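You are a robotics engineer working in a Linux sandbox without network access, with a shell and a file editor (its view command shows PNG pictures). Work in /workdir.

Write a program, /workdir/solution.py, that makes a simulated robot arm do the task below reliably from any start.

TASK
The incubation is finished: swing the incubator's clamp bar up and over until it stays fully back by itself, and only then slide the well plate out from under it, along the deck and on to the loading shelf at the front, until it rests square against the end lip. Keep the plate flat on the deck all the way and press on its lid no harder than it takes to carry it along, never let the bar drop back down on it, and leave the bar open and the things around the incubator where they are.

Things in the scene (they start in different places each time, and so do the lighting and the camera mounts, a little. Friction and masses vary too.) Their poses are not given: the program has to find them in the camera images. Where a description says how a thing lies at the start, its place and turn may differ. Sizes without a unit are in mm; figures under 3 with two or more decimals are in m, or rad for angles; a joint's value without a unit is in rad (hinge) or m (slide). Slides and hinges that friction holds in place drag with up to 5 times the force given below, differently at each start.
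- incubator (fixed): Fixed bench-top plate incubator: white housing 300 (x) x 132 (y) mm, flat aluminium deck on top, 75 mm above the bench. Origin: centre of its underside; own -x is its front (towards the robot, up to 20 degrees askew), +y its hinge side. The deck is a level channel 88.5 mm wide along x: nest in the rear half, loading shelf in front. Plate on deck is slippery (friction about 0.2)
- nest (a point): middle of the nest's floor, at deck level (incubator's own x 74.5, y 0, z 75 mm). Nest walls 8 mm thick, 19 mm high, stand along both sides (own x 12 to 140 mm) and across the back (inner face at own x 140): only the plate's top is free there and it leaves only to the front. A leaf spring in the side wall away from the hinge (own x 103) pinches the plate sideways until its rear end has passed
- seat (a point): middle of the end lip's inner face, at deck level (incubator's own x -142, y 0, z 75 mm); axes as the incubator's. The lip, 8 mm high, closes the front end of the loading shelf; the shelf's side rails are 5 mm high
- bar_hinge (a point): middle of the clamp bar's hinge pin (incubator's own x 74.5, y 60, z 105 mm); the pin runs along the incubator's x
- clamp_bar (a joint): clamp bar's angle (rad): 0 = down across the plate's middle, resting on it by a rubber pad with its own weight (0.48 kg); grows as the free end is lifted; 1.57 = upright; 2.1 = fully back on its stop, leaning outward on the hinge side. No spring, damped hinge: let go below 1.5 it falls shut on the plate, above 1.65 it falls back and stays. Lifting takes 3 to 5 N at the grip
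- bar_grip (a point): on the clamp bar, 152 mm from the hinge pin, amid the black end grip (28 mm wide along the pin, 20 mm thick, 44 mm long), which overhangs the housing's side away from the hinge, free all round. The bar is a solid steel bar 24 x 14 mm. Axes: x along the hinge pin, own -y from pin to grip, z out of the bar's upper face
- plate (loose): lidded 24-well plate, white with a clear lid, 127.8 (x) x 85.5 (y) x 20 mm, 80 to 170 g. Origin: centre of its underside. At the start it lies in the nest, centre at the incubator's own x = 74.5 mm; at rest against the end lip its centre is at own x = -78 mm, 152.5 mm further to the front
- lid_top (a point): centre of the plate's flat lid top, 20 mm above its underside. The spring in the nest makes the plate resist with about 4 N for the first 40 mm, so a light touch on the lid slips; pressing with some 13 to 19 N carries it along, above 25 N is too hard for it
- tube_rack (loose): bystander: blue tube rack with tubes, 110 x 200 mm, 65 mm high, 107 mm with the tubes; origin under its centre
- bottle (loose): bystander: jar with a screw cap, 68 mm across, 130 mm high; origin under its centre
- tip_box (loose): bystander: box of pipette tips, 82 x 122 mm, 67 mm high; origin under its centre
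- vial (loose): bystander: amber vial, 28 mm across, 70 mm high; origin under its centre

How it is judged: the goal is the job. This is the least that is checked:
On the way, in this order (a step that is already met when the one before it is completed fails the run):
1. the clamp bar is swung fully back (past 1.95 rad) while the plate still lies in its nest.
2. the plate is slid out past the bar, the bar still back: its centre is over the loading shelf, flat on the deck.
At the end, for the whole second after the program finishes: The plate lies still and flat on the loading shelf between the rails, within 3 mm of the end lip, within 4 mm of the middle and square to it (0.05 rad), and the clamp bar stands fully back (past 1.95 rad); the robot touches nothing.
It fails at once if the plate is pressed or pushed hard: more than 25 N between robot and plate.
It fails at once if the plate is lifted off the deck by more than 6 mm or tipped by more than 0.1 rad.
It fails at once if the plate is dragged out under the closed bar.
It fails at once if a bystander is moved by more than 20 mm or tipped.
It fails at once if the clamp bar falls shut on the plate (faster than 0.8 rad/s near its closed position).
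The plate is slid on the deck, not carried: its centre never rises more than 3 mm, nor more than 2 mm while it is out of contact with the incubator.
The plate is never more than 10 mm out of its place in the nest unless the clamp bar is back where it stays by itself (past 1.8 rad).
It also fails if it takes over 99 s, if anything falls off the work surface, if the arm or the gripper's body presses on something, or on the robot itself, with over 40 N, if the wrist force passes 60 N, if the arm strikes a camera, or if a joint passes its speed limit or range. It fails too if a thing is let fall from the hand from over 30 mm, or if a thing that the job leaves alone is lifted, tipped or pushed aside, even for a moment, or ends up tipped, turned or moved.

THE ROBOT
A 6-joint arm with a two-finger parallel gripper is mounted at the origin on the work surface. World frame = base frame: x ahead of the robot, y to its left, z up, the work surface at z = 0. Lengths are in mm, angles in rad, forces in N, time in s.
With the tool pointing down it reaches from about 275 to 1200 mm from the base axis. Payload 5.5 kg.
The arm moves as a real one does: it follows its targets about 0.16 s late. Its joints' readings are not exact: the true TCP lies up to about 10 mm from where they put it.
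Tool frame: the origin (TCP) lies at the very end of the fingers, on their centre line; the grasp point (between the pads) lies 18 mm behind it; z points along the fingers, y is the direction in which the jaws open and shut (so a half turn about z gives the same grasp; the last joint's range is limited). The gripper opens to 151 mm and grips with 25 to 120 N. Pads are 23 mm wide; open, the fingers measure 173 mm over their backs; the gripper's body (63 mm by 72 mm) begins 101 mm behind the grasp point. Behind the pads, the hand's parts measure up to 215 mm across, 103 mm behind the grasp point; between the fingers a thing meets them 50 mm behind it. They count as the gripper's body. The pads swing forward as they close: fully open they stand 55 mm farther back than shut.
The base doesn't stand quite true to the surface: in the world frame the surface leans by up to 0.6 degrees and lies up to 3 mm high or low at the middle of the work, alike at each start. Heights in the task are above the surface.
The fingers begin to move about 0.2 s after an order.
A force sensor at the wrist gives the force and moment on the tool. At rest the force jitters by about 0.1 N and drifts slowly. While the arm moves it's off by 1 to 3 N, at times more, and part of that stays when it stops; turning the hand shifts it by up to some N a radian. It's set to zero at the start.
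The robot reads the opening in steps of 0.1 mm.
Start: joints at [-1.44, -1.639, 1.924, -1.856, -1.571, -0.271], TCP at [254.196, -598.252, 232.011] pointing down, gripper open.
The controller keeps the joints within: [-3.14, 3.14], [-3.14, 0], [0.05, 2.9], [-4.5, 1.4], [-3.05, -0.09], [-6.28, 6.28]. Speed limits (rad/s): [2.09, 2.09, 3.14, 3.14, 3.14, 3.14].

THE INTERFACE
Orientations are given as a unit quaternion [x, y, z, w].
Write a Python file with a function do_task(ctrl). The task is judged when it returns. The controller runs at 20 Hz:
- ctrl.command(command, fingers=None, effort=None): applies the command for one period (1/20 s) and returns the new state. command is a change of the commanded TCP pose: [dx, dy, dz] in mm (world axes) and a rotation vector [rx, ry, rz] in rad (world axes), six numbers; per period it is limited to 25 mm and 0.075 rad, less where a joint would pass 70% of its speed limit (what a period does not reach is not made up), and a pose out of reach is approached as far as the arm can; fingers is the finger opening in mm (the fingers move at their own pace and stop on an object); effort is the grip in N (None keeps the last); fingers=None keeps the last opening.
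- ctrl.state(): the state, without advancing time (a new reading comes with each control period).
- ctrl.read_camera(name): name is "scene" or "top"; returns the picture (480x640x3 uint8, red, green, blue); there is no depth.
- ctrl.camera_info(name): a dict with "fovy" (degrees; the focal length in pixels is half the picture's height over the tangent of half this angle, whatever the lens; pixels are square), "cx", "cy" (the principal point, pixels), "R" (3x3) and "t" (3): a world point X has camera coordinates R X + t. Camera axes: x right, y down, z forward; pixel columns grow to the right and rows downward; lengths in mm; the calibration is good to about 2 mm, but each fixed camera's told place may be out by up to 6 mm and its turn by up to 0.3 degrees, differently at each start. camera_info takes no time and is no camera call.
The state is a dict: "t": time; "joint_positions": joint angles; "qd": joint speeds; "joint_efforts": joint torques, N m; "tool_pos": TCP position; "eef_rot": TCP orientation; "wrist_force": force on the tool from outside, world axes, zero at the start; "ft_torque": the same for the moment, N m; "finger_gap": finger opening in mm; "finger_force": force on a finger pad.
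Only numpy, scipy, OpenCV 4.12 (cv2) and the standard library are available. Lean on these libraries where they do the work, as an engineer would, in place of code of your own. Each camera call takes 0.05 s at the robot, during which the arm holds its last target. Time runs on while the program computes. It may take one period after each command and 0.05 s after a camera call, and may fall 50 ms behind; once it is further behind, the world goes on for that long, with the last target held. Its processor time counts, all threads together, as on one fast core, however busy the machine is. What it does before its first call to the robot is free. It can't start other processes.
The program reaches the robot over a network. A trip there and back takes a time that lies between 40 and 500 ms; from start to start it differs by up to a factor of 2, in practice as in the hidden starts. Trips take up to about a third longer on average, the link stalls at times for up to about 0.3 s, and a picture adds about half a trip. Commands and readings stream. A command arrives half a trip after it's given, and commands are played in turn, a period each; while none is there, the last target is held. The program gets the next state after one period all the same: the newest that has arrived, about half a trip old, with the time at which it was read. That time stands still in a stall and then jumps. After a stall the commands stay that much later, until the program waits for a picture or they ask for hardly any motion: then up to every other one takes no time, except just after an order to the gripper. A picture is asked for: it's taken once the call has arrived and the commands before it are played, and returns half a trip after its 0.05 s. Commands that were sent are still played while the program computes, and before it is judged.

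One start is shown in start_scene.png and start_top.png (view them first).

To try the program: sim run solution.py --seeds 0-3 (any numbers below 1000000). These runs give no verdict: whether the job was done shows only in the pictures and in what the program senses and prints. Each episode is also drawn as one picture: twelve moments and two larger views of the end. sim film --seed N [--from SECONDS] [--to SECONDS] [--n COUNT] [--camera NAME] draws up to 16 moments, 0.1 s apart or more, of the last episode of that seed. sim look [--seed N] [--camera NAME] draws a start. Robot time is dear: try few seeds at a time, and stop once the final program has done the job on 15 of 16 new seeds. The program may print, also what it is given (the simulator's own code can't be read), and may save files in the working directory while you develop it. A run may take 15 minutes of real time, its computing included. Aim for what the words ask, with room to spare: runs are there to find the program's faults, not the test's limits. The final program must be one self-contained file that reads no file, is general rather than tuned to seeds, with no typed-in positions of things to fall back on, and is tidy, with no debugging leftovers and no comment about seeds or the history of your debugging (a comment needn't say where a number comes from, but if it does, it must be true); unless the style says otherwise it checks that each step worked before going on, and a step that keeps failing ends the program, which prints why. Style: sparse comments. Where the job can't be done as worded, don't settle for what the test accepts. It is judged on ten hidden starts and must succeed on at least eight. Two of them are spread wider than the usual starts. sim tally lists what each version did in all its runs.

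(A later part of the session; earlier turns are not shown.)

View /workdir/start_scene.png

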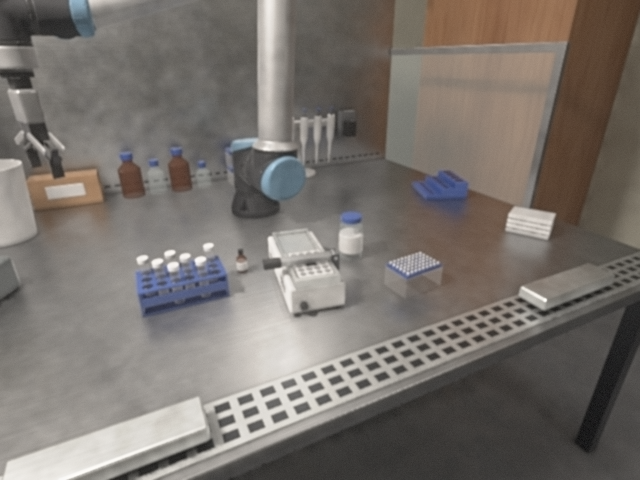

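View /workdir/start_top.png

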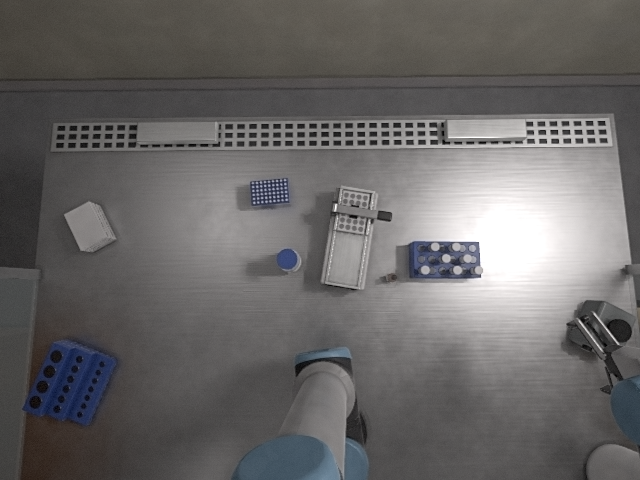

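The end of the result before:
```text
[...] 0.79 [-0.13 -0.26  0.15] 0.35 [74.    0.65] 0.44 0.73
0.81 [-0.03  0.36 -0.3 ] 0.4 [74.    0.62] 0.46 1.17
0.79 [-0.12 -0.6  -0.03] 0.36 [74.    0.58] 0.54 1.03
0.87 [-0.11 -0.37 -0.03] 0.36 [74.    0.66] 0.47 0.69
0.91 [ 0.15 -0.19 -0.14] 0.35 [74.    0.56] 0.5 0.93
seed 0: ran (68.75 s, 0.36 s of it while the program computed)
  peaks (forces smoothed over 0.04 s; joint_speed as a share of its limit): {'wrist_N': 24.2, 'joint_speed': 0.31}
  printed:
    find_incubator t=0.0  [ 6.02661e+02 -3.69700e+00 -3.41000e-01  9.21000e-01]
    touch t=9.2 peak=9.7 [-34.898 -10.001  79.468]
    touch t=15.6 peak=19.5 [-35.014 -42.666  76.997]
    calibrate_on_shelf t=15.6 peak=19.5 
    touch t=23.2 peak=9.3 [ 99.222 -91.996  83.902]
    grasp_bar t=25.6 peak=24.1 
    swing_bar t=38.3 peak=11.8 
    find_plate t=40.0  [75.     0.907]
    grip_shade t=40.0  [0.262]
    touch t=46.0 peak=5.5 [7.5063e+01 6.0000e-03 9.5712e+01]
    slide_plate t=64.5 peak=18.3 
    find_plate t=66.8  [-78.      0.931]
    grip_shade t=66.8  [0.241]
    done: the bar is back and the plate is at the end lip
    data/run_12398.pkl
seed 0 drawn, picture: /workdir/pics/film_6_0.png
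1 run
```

```bash
cd /workdir; cat > plot.py <<'E'
import pickle,sys,numpy as np,cv2
rows=[]
for f in sys.argv[1:]:
    L,E,P=pickle.load(open(f,'rb')); im=np.full((330,1800,3),255,np.uint8)
    for v in range(-20,26,5): cv2.line(im,(0,180-v*7),(1800,180-v*7),(200,200,200) if v else (0,0,0)); cv2.putText(im,str(v),(0,180-v*7),0,.4,(0,0,0))
    for t in range(0,90,5): cv2.putText(im,str(t),(t*22,325),0,.4,(0,0,0))
    for k,c in zip((7,8,9),((0,0,255),(0,160,0),(255,0,0))): cv2.polylines(im,[np.c_[L[:,0]*22,180-L[:,k]*7].astype(np.int32)],False,c)
    cv2.putText(im,f,(40,20),0,.5,(0,0,0)); rows.append(im)
cv2.imwrite('data/p.png',np.vstack(rows))
E
python3 plot.py data/run_12398.pkl; python3 -c "
import pickle,numpy as np
np.set_printoptions(precision=2,suppress=True,linewidth=200)
L,E,P=pickle.load(open('data/run_12398.pkl','rb'))
print(L[(L[:,0]>15.3)&(L[:,0]<16.6)]);print(L[(L[:,0]>23.1)&(L[:,0]<25.8)])
S=L[(L[:,0]>25.6)&(L[:,0]<38)][::8]; d=S[:,2:4]-[60,87]; print(np.c_[S[:,0],np.arctan2(d[:,1],-d[:,0]),np.hypot(*d.T),S[:,1],S[:,7:]])
print(L[(L[:,0]>45.5)&(L[:,0]<65)][::6,:10])
"
```

View /workdir/data/p.png

View /workdir/pics/film_6_0.png

```text
[[ 15.34 -35.   -43.    77.   -35.01 -41.24  77.    -0.28   0.07  -0.17  -0.     0.  ]
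 [ 15.38 -35.   -43.3   77.   -35.01 -41.44  77.     0.19   0.06   0.03  -0.     0.  ]
 [ 15.43 -35.   -43.6   77.   -35.01 -41.74  77.     0.23   0.28   0.2   -0.     0.  ]
 [ 15.48 -35.   -43.9   77.   -35.01 -42.09  77.    -0.41   0.16   0.2    0.     0.  ]
 [ 15.53 -35.   -44.2   77.   -35.01 -42.39  77.    -0.19  -0.02  -0.14   0.     0.  ]
 [ 15.59 -35.   -44.5   77.   -35.01 -42.67  77.    -0.02   2.41   0.16  -0.     1.25]
 [ 15.64 -35.   -40.67  77.   -35.02 -42.77  77.     0.36   4.98   0.02  -0.     2.45]
 [ 15.7  -35.   -30.75  77.93 -35.03 -32.98  77.     0.16   7.92   0.22  -0.     3.84]
 [ 15.74 -35.   -30.75  80.55 -35.03 -33.06  77.     0.54  10.05   0.24  -0.     4.84]
 [ 15.78 -35.   -30.75  84.59 -35.03 -33.12  77.     0.25  11.52  -0.01  -0.     5.64]
 [ 15.82 -35.   -30.75  89.8  -35.05 -32.83  77.     0.19   6.61   0.07  -0.     3.36]
 [ 15.87 -35.   -30.75  95.93 -35.05 -32.49  77.06   0.03   0.68  -0.52  -0.     0.08]
 [ 15.94 -35.   -30.75 102.7  -35.17 -31.66  77.97  -0.05   0.78  -0.99  -0.     0.  ]
 [ 15.99 -35.   -30.75 109.86 -35.23 -31.25  79.74  -0.45   0.21  -0.57  -0.     0.  ]
 [ 16.04 -35.   -30.75 117.14 -35.26 -31.01  82.69   0.8   -0.2   -0.62  -0.     0.  ]
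 [ 16.1  -35.   -30.75 124.3  -35.24 -30.87  87.58   0.67   0.37  -0.81   0.     0.  ]
 [ 16.14 -35.   -30.75 131.07 -35.2  -30.82  91.91   0.64   0.62  -1.     0.     0.  ]
 [ 16.19 -35.   -30.75 137.2  -35.12 -30.79  97.85   0.74   0.24  -1.     0.     0.  ]
 [ 16.23 -35.   -30.75 142.41 -35.05 -30.77 103.25   0.2   -0.16  -1.36   0.     0.  ]
 [ 16.28 -35.   -30.75 146.45 -34.98 -30.76 110.08   0.48  -0.54  -0.45  -0.     0.  ]
 [ 16.35 -35.   -30.75 149.07 -34.88 -30.75 119.33   0.57  -0.55  -0.06   0.     0.  ]
 [ 16.4  -35.   -30.75 150.   -34.82 -30.75 126.07  -1.02  -1.24   0.93   0.     0.  ]
 [ 16.4  -34.25 -31.15 150.   -34.82 -30.75 126.07  -1.02  -1.24   0.93   0.     0.  ]
 [ 16.47 -32.11 -32.31 150.   -34.76 -30.75 134.26  -0.72  -0.13   0.95   0.     0.  ]
 [ 16.54 -28.71 -34.14 150.   -34.7  -30.75 141.72  -0.65   0.25   0.68   0.     0.  ]
 [ 16.57 -24.21 -36.57 150.   -34.68 -30.75 144.22  -0.42  -0.1    0.77  -0.     0.  ]]
[[ 23.12 101.33 -92.    84.    99.01 -92.    83.99  -0.55   0.05   0.43  79.97   0.01]
 [ 23.2  101.63 -92.    84.    99.22 -92.    83.9   -5.67  -0.09   3.68  79.97   2.5 ]
 [ 23.23  97.22 -92.    84.    99.28 -92.    83.86  -7.53  -0.21   5.51  79.97   3.54]
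 [ 23.3   97.81 -92.    84.08 100.65 -92.    83.8  -11.46  -0.34   8.79  80.11   5.55]
 [ 23.34  95.99 -92.    84.31 100.71 -92.    83.75 -13.84  -0.51  10.72  80.11   6.84]
 [ 23.39  93.3  -92.    84.65 100.79 -92.    83.7  -17.17  -0.76  13.16  80.11   8.38]
 [ 23.43  90.04 -92.    85.06 100.84 -92.    83.67 -18.82  -0.86  15.06  80.11   9.39]
 [ 23.5   86.49 -92.    85.5  100.65 -92.05  83.68 -12.79  -0.03  11.12  80.11   6.45]
 [ 23.54  82.94 -92.    85.94 100.31 -92.07  83.88  -0.72   0.14   0.73  79.97   0.34]
 [ 23.59  79.68 -92.    86.35  99.48 -92.03  84.07   0.87   0.6    0.34  79.97   0.  ]
 [ 23.65  76.99 -92.    86.69  97.69 -92.02  84.2   -0.33  -0.3   -0.44  79.97   0.  ]
 [ 23.69  75.17 -92.    86.92  96.   -92.02  84.37  -1.3   -0.67   0.15  79.97   0.  ]
 [ 23.75  74.5  -92.    87.    93.04 -92.02  84.7   -0.59   0.43   0.09  79.97   0.  ]
 [ 23.77  74.5  -92.    87.    92.08 -92.02  84.81  -0.53   1.01   0.74  79.97   0.  ]
 [ 23.81  74.5  -92.    87.    89.53 -92.02  85.13   0.69   0.76  -0.31  79.97   0.  ]
 [ 23.89  74.5  -92.    87.    84.16 -92.    85.79  -0.35   0.27   0.    79.97   0.  ]
 [ 23.93  74.5  -92.    87.    81.62 -92.    86.11   0.28   0.13  -0.39  79.97   0.  ]
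 [ 24.    74.5  -92.    87.    78.29 -91.98  86.53  -1.04  -0.2    0.07  79.97   0.  ]
 [ 24.04  74.5  -92.    87.    76.84 -91.97  86.72  -1.39   0.46  -0.23  79.97   0.  ]
 [ 24.06  74.5  -92.    87.    76.41 -91.97  86.77  -0.99   0.33  -0.63  79.97   0.  ]
 [ 24.06  74.5  -92.    87.    76.41 -91.97  86.77  -0.99   0.33  -0.63  79.97   0.  ]
 [ 24.06  74.5  -92.    87.    76.41 -91.97  86.77  -0.99   0.33  -0.63  79.97   0.  ]
 [ 24.06  74.5  -92.    87.    76.41 -91.97  86.77  -0.99   0.33  -0.63  79.97   0.  ]
 [ 24.27  74.5  -92.    87.    74.61 -91.99  87.    -0.05   0.18   0.02  79.97   0.  ]
 [ 24.35  74.5  -92.    87.    74.53 -91.99  87.    -0.03   0.26   0.03  79.97   0.  ]
 [ 24.38  74.5  -92.    87.    74.52 -91.99  87.    -0.17   0.18  -0.07  79.97   0.  ]
 [ 24.43  74.5  -92.    87.    74.51 -91.99  87.     0.17   0.15   0.05  79.97   0.  ]
 [ 24.47  74.5  -92.    87.    74.5  -91.99  87.    -0.07   0.12   0.11  79.97   0.  ]
 [ 24.5   74.5  -92.    87.    74.5  -91.99  87.    -0.01  -0.02  -0.01  79.97   0.  ]
 [ 24.6   74.5  -92.    87.    74.49 -91.99  86.99   0.06   0.1    0.02  79.97   0.  ]
 [ 24.65  74.5  -92.    87.    74.49 -92.    86.99  -0.21  -0.02   0.17  79.97   0.  ]
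 [ 24.68  74.5  -92.    87.    74.49 -91.99  86.99  -0.06   0.13   0.05  79.97   0.  ]
 [ 24.74  74.5  -92.    87.    74.49 -91.99  86.99  -0.06  -0.14   0.12  79.97   0.  ]
 [ 24.79  74.5  -92.    87.    74.49 -92.    86.99  -0.04  -0.12   0.04  79.97   0.  ]
 [ 24.85  74.5  -92.    87.    74.49 -92.    86.99  -0.14  -0.04   0.03  79.97   0.  ]
 [ 24.89  74.5  -92.    87.    74.49 -92.    86.99   0.01   0.17  -0.01  79.97   0.  ]
 [ 24.94  74.5  -92.    87.    74.49 -92.    87.     0.09   0.09  -0.3   73.65   0.  ]
 [ 25.    74.5  -92.    87.    74.49 -92.    86.99  -0.17   0.02  -0.14  64.39   0.  ]
 [ 25.05  74.5  -92.    87.    74.49 -91.99  86.99   0.16   0.03  -0.13  56.3    0.  ]
 [ 25.09  74.5  -92.    87.    74.49 -92.    86.99  -0.06   0.1   -0.27  49.69   0.  ]
 [ 25.13  74.5  -92.    87.    74.49 -92.    86.99  -0.03   0.14  -0.1   43.07   0.  ]
 [ 25.19  74.5  -92.    87.    74.48 -91.99  86.99  -0.05   0.12  -0.01  36.31   0.  ]
 [ 25.23  74.5  -92.    87.    74.48 -92.    86.99   0.13  -0.11   0.06  36.02   0.  ]
 [ 25.29  74.5  -92.    87.    74.49 -91.99  86.99   0.04   0.06   0.29  36.02   0.  ]
 [ 25.35  74.5  -92.    87.    74.49 -92.    86.99  -0.19  -0.12   0.01  36.02   0.  ]
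 [ 25.39  74.5  -92.    87.    74.49 -92.    86.99  -0.05  -0.03   0.01  36.02   0.  ]
 [ 25.43  74.5  -92.    87.    74.49 -92.    86.99  -0.04   0.08   0.18  36.02   0.  ]
 [ 25.49  74.5  -92.    87.    74.48 -91.99  86.99   0.03   0.27  -0.02  36.02   0.  ]
 [ 25.55  74.5  -92.    87.    74.49 -92.    86.99  -0.03  -0.25   0.    35.43   0.  ]
 [ 25.6   74.5  -92.    87.    74.49 -92.    87.    -0.    -0.18  -0.04  28.37   0.03]
 [ 25.64  74.5  -92.    87.    74.48 -92.01  87.13  -4.36   0.28   5.75  27.2   24.7 ]
 [ 25.7   74.48 -92.    87.02  74.47 -92.    87.15  -3.72  -0.05   5.09  27.2   24.56]
 [ 25.73  74.47 -92.    87.08  74.47 -92.    87.15  -3.71  -0.02   5.17  27.2   24.56]
 [ 25.78  74.45 -92.    87.17  74.47 -92.    87.15  -3.51   0.31   4.96  27.2   24.56]
 [ 25.78  74.44 -92.    87.31  74.47 -92.    87.15  -3.51   0.31   4.96  27.2   24.56]
 [ 25.78  74.44 -92.    87.48  74.47 -92.    87.15  -3.51   0.31   4.96  27.2   24.56]
 [ 25.78  74.44 -92.    87.69  74.47 -92.    87.15  -3.51   0.31   4.96  27.2   24.56]]
[[ 25.64   0.   152.    74.5   -4.36   0.28   5.75  27.2   24.7 ]
 [ 26.05   0.01 152.    74.43  -2.63   0.1    3.63  27.2   24.57]
 [ 26.43   0.03 152.    74.42   2.02  -0.    -4.1   27.05  25.24]
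 [ 26.84   0.07 151.96  74.49   1.86   1.18  -5.86  27.05  25.49]
 [ 27.25   0.12 151.92  74.53   2.     1.3   -6.39  27.05  25.58]
 [ 27.63   0.18 151.84  74.59   1.06   1.32  -5.61  27.05  25.62]
 [ 28.04   0.25 151.77  74.62   0.98   0.44  -5.44  27.05  25.68]
 [ 28.42   0.33 151.71  74.64  -0.63  -0.19  -5.61  27.05  25.74]
 [ 28.84   0.42 151.67  74.62  -0.38  -0.8   -6.83  27.05  25.9 ]
 [ 29.25   0.52 151.59  74.62  -1.08  -0.77  -6.67  27.05  26.07]
 [ 29.65   0.62 151.49  74.58  -1.14  -0.84  -7.58  27.05  26.34]
 [ 30.02   0.73 151.38  74.53  -1.72  -1.96  -6.42  27.05  26.76]
 [ 30.45   0.83 151.31  74.5   -1.66  -2.96  -6.67  27.05  27.25]
 [ 30.85   0.95 151.21  74.44  -1.79  -2.44  -6.02  27.05  27.83]
 [ 31.25   1.06 151.12  74.37  -1.48  -3.38  -5.99  27.05  28.27]
 [ 31.64   1.17 151.05  74.3   -2.52  -4.27  -3.53  27.05  28.64]
 [ 32.03   1.28 151.02  74.25  -2.55  -4.99  -1.58  27.05  29.07]
 [ 32.44   1.39 151.03  74.17  -3.27  -5.75   0.98  27.05  29.67]
 [ 32.84   1.49 151.12  74.08  -2.68  -5.59   2.94  27.05  30.32]
 [ 33.24   1.59 151.24  74.01  -1.15  -4.11   4.16  27.05  30.88]
 [ 33.62   1.68 151.41  73.95  -1.52  -3.1    6.69  27.05  31.46]
 [ 34.03   1.77 151.64  73.92  -1.19  -3.43   9.03  27.05  32.03]
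 [ 34.39   1.85 151.89  73.9   -1.11  -2.66   9.05  27.05  32.45]
 [ 34.85   1.91 152.07  73.89  -0.01   0.06   9.85  27.05  32.9 ]
 [ 35.24   1.97 152.38  73.9    0.61   0.05  11.47  27.05  33.32]
 [ 35.62   2.01 152.71  73.93   1.63   1.05  10.86  27.05  33.51]
 [ 36.04   2.04 153.02  73.98   2.17   1.64  10.    27.05  33.68]
 [ 36.44   2.06 153.3   74.06   2.44   1.33   8.32  27.05  33.69]
 [ 36.83   2.06 153.42  74.1    3.     0.8    7.15  27.05  33.41]
 [ 37.25   2.06 153.42  74.1    3.28   0.7    6.26  27.05  33.3 ]
 [ 37.63   2.06 154.2   74.1    0.11  -0.02   0.16  57.92   0.  ]]
[[ 45.52  75.     0.    95.9   74.99   0.    96.48  -0.18  -0.32  -0.16]
 [ 45.8   75.     0.    95.3   74.98   0.01  95.95  -0.22  -0.38   0.22]
 [ 46.12  74.85  -0.    95.62  75.19   0.01  95.62  -4.37  -0.8    9.39]
 [ 46.41  74.25  -0.01  95.31  74.95   0.01  95.75   0.1    0.02   1.36]
 [ 46.72  73.65  -0.01  94.92  74.74   0.    95.7    2.07  -0.13   2.82]
 [ 47.01  73.05  -0.01  94.57  74.56  -0.    95.65   3.64   0.05   4.39]
 [ 47.3   72.45  -0.    94.29  74.28  -0.    95.6    4.07   0.2    7.01]
 [ 47.62  71.85  -0.    94.07  73.91   0.    95.55   4.55  -0.12   8.96]
 [ 47.91  71.25  -0.    93.91  73.51  -0.    95.52   5.07   0.15  10.31]
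 [ 48.2   69.9   -0.    93.78  73.06   0.    95.49   5.28   0.03  11.61]
 [ 48.5   67.5   -0.    93.69  71.77   0.    95.47   5.21  -0.19  12.49]
 [ 48.81  65.1   -0.    93.62  69.44   0.01  95.44   5.13   0.06  12.61]
 [ 49.12  62.7   -0.    93.56  67.03   0.02  95.42   5.63   0.19  13.63]
 [ 49.41  60.3    0.    93.52  64.74   0.02  95.39   5.66  -0.1   13.61]
 [ 49.71  57.9    0.01  93.49  62.36   0.03  95.38   5.76   0.16  13.86]
 [ 50.    55.5    0.01  93.45  60.05   0.04  95.36   5.83   0.27  13.99]
 [ 50.31  53.1    0.02  93.42  57.61   0.05  95.34   5.7    0.14  13.88]
 [ 50.62  50.7    0.02  93.39  55.16   0.05  95.32   5.16   0.57  14.09]
 [ 50.91  49.1    0.03  93.38  52.85   0.06  95.31   5.24   0.13  14.57]
 [ 51.2   46.7    0.03  93.36  51.32   0.06  95.3    5.88   0.17  14.38]
 [ 51.48  44.3    0.03  93.34  49.25   0.07  95.28   5.47   0.77  14.08]
 [ 51.8   41.9    0.04  93.32  46.73   0.06  95.27   5.88   0.02  14.58]
 [ 52.09  39.5    0.04  93.31  44.4    0.07  95.25   5.3    0.11  14.25]
 [ 52.42  37.1    0.04  93.29  41.81   0.05  95.24   5.71  -0.45  14.94]
 [ 52.71  34.7    0.04  93.28  39.48   0.05  95.22   5.95   0.12  14.65]
 [ 53.    32.3    0.04  93.29  37.05   0.1   95.2    3.58   0.5   16.92]
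 [ 53.32  29.9    0.05  93.37  34.4    0.13  95.19   3.1    0.53  17.1 ]
 [ 53.62  27.5    0.05  93.42  31.98   0.07  95.19   3.44  -0.12  15.78]
 [ 53.91  25.1    0.05  93.43  29.59   0.06  95.18   3.36  -0.06  15.68]
 [ 54.22  22.7    0.04  93.45  27.1    0.06  95.17   3.3   -0.09  15.27]
 [ 54.51  19.8    0.04  93.62  24.73   0.06  95.16   3.11   0.01  15.22]
 [ 54.81  15.65   0.04  93.84  21.67   0.06  95.17   2.9   -0.34  13.58]
 [ 55.11  11.45   0.04  94.01  17.39   0.05  95.18   2.77  -0.62  11.75]
 [ 55.41   7.25   0.03  94.13  13.01   0.05  95.18   2.36  -0.22  10.53]
 [ 55.68   3.05   0.03  94.22   9.02   0.04  95.17   2.04  -0.52   9.16]
 [ 56.01  -1.15   0.02  94.27   4.36   0.04  95.16   1.98  -0.36   8.31]
 [ 56.31  -5.35   0.02  94.3    0.09   0.03  95.14   2.05  -0.05   6.89]
 [ 56.59  -9.55   0.02  94.31  -3.93   0.03  95.12   2.22  -0.03   7.33]
 [ 56.92 -13.75   0.01  94.32  -8.52   0.03  95.1    1.98  -0.03   6.89]
 [ 57.22 -17.95   0.01  94.32 -12.76   0.02  95.08   1.44  -0.38   6.52]
 [ 57.5  -22.15   0.01  94.31 -16.75   0.02  95.06   1.84  -0.12   6.2 ]
 [ 57.78 -26.35   0.    94.29 -20.72   0.02  95.04   1.33  -0.12   6.52]
 [ 58.12 -30.55   0.    94.28 -25.4    0.01  95.01   1.45   0.22   6.58]
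 [ 58.42 -34.75   0.    94.27 -29.6    0.01  94.99   1.5    0.28   6.87]
 [ 58.72 -38.95   0.    94.26 -33.82   0.01  94.97   0.96   0.15   6.11]
 [ 59.01 -43.15   0.    94.24 -37.91   0.01  94.95   1.27   0.     6.64]
 [ 59.31 -47.35   0.    94.22 -42.11   0.01  94.92   1.66   0.18   6.03]
 [ 59.61 -51.55  -0.    94.2  -46.31   0.01  94.9    1.48  -0.48   6.44]
 [ 59.91 -55.75  -0.    94.18 -50.52   0.01  94.88   1.76   0.05   6.17]
 [ 60.19 -59.95  -0.    94.14 -54.48   0.01  94.86   1.55   0.39   6.27]
 [ 60.51 -64.15   0.    94.12 -58.91   0.01  94.83   1.36   0.09   6.52]
 [ 60.79 -68.35  -0.    94.1  -62.88   0.01  94.81   1.73   0.17   6.25]
 [ 61.1  -71.5   -0.    94.08 -67.17   0.01  94.79   1.69   0.07   6.3 ]
 [ 61.4  -73.9   -0.    94.06 -70.45   0.01  94.77   0.99  -0.09   6.81]
 [ 61.71 -76.3   -0.    94.04 -72.95   0.01  94.75   1.55  -0.12   6.08]
 [ 62.02 -78.3   -0.    94.03 -75.41   0.01  94.74   1.47   0.04   6.47]
 [ 62.27 -80.7   -0.    94.01 -77.32   0.01  94.73   1.57   0.2    6.59]
 [ 62.61 -82.7    0.    93.97 -79.48   0.    94.74   3.63   0.28   4.33]
 [ 62.92 -85.1    0.    93.89 -81.77   0.    94.72   3.37  -0.01   4.96]
 [ 63.22 -87.5    0.    93.83 -84.09   0.    94.7    4.5    0.18   4.73]
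 [ 63.52 -89.9    0.    93.78 -86.44   0.01  94.68   4.03  -0.03   5.59]
 [ 63.81 -92.3    0.    93.72 -88.73   0.    94.67   4.74   0.12   4.82]
 [ 64.12 -92.3    0.    97.26 -91.02   0.01  94.7    3.26   0.24   4.22]
 [ 64.41 -92.3    0.   101.59 -92.32   0.01  97.31  -0.05  -0.08   0.21]
 [ 64.7  -92.3    0.   120.26 -92.3    0.01 101.37   0.35   0.12  -0.13]]
```

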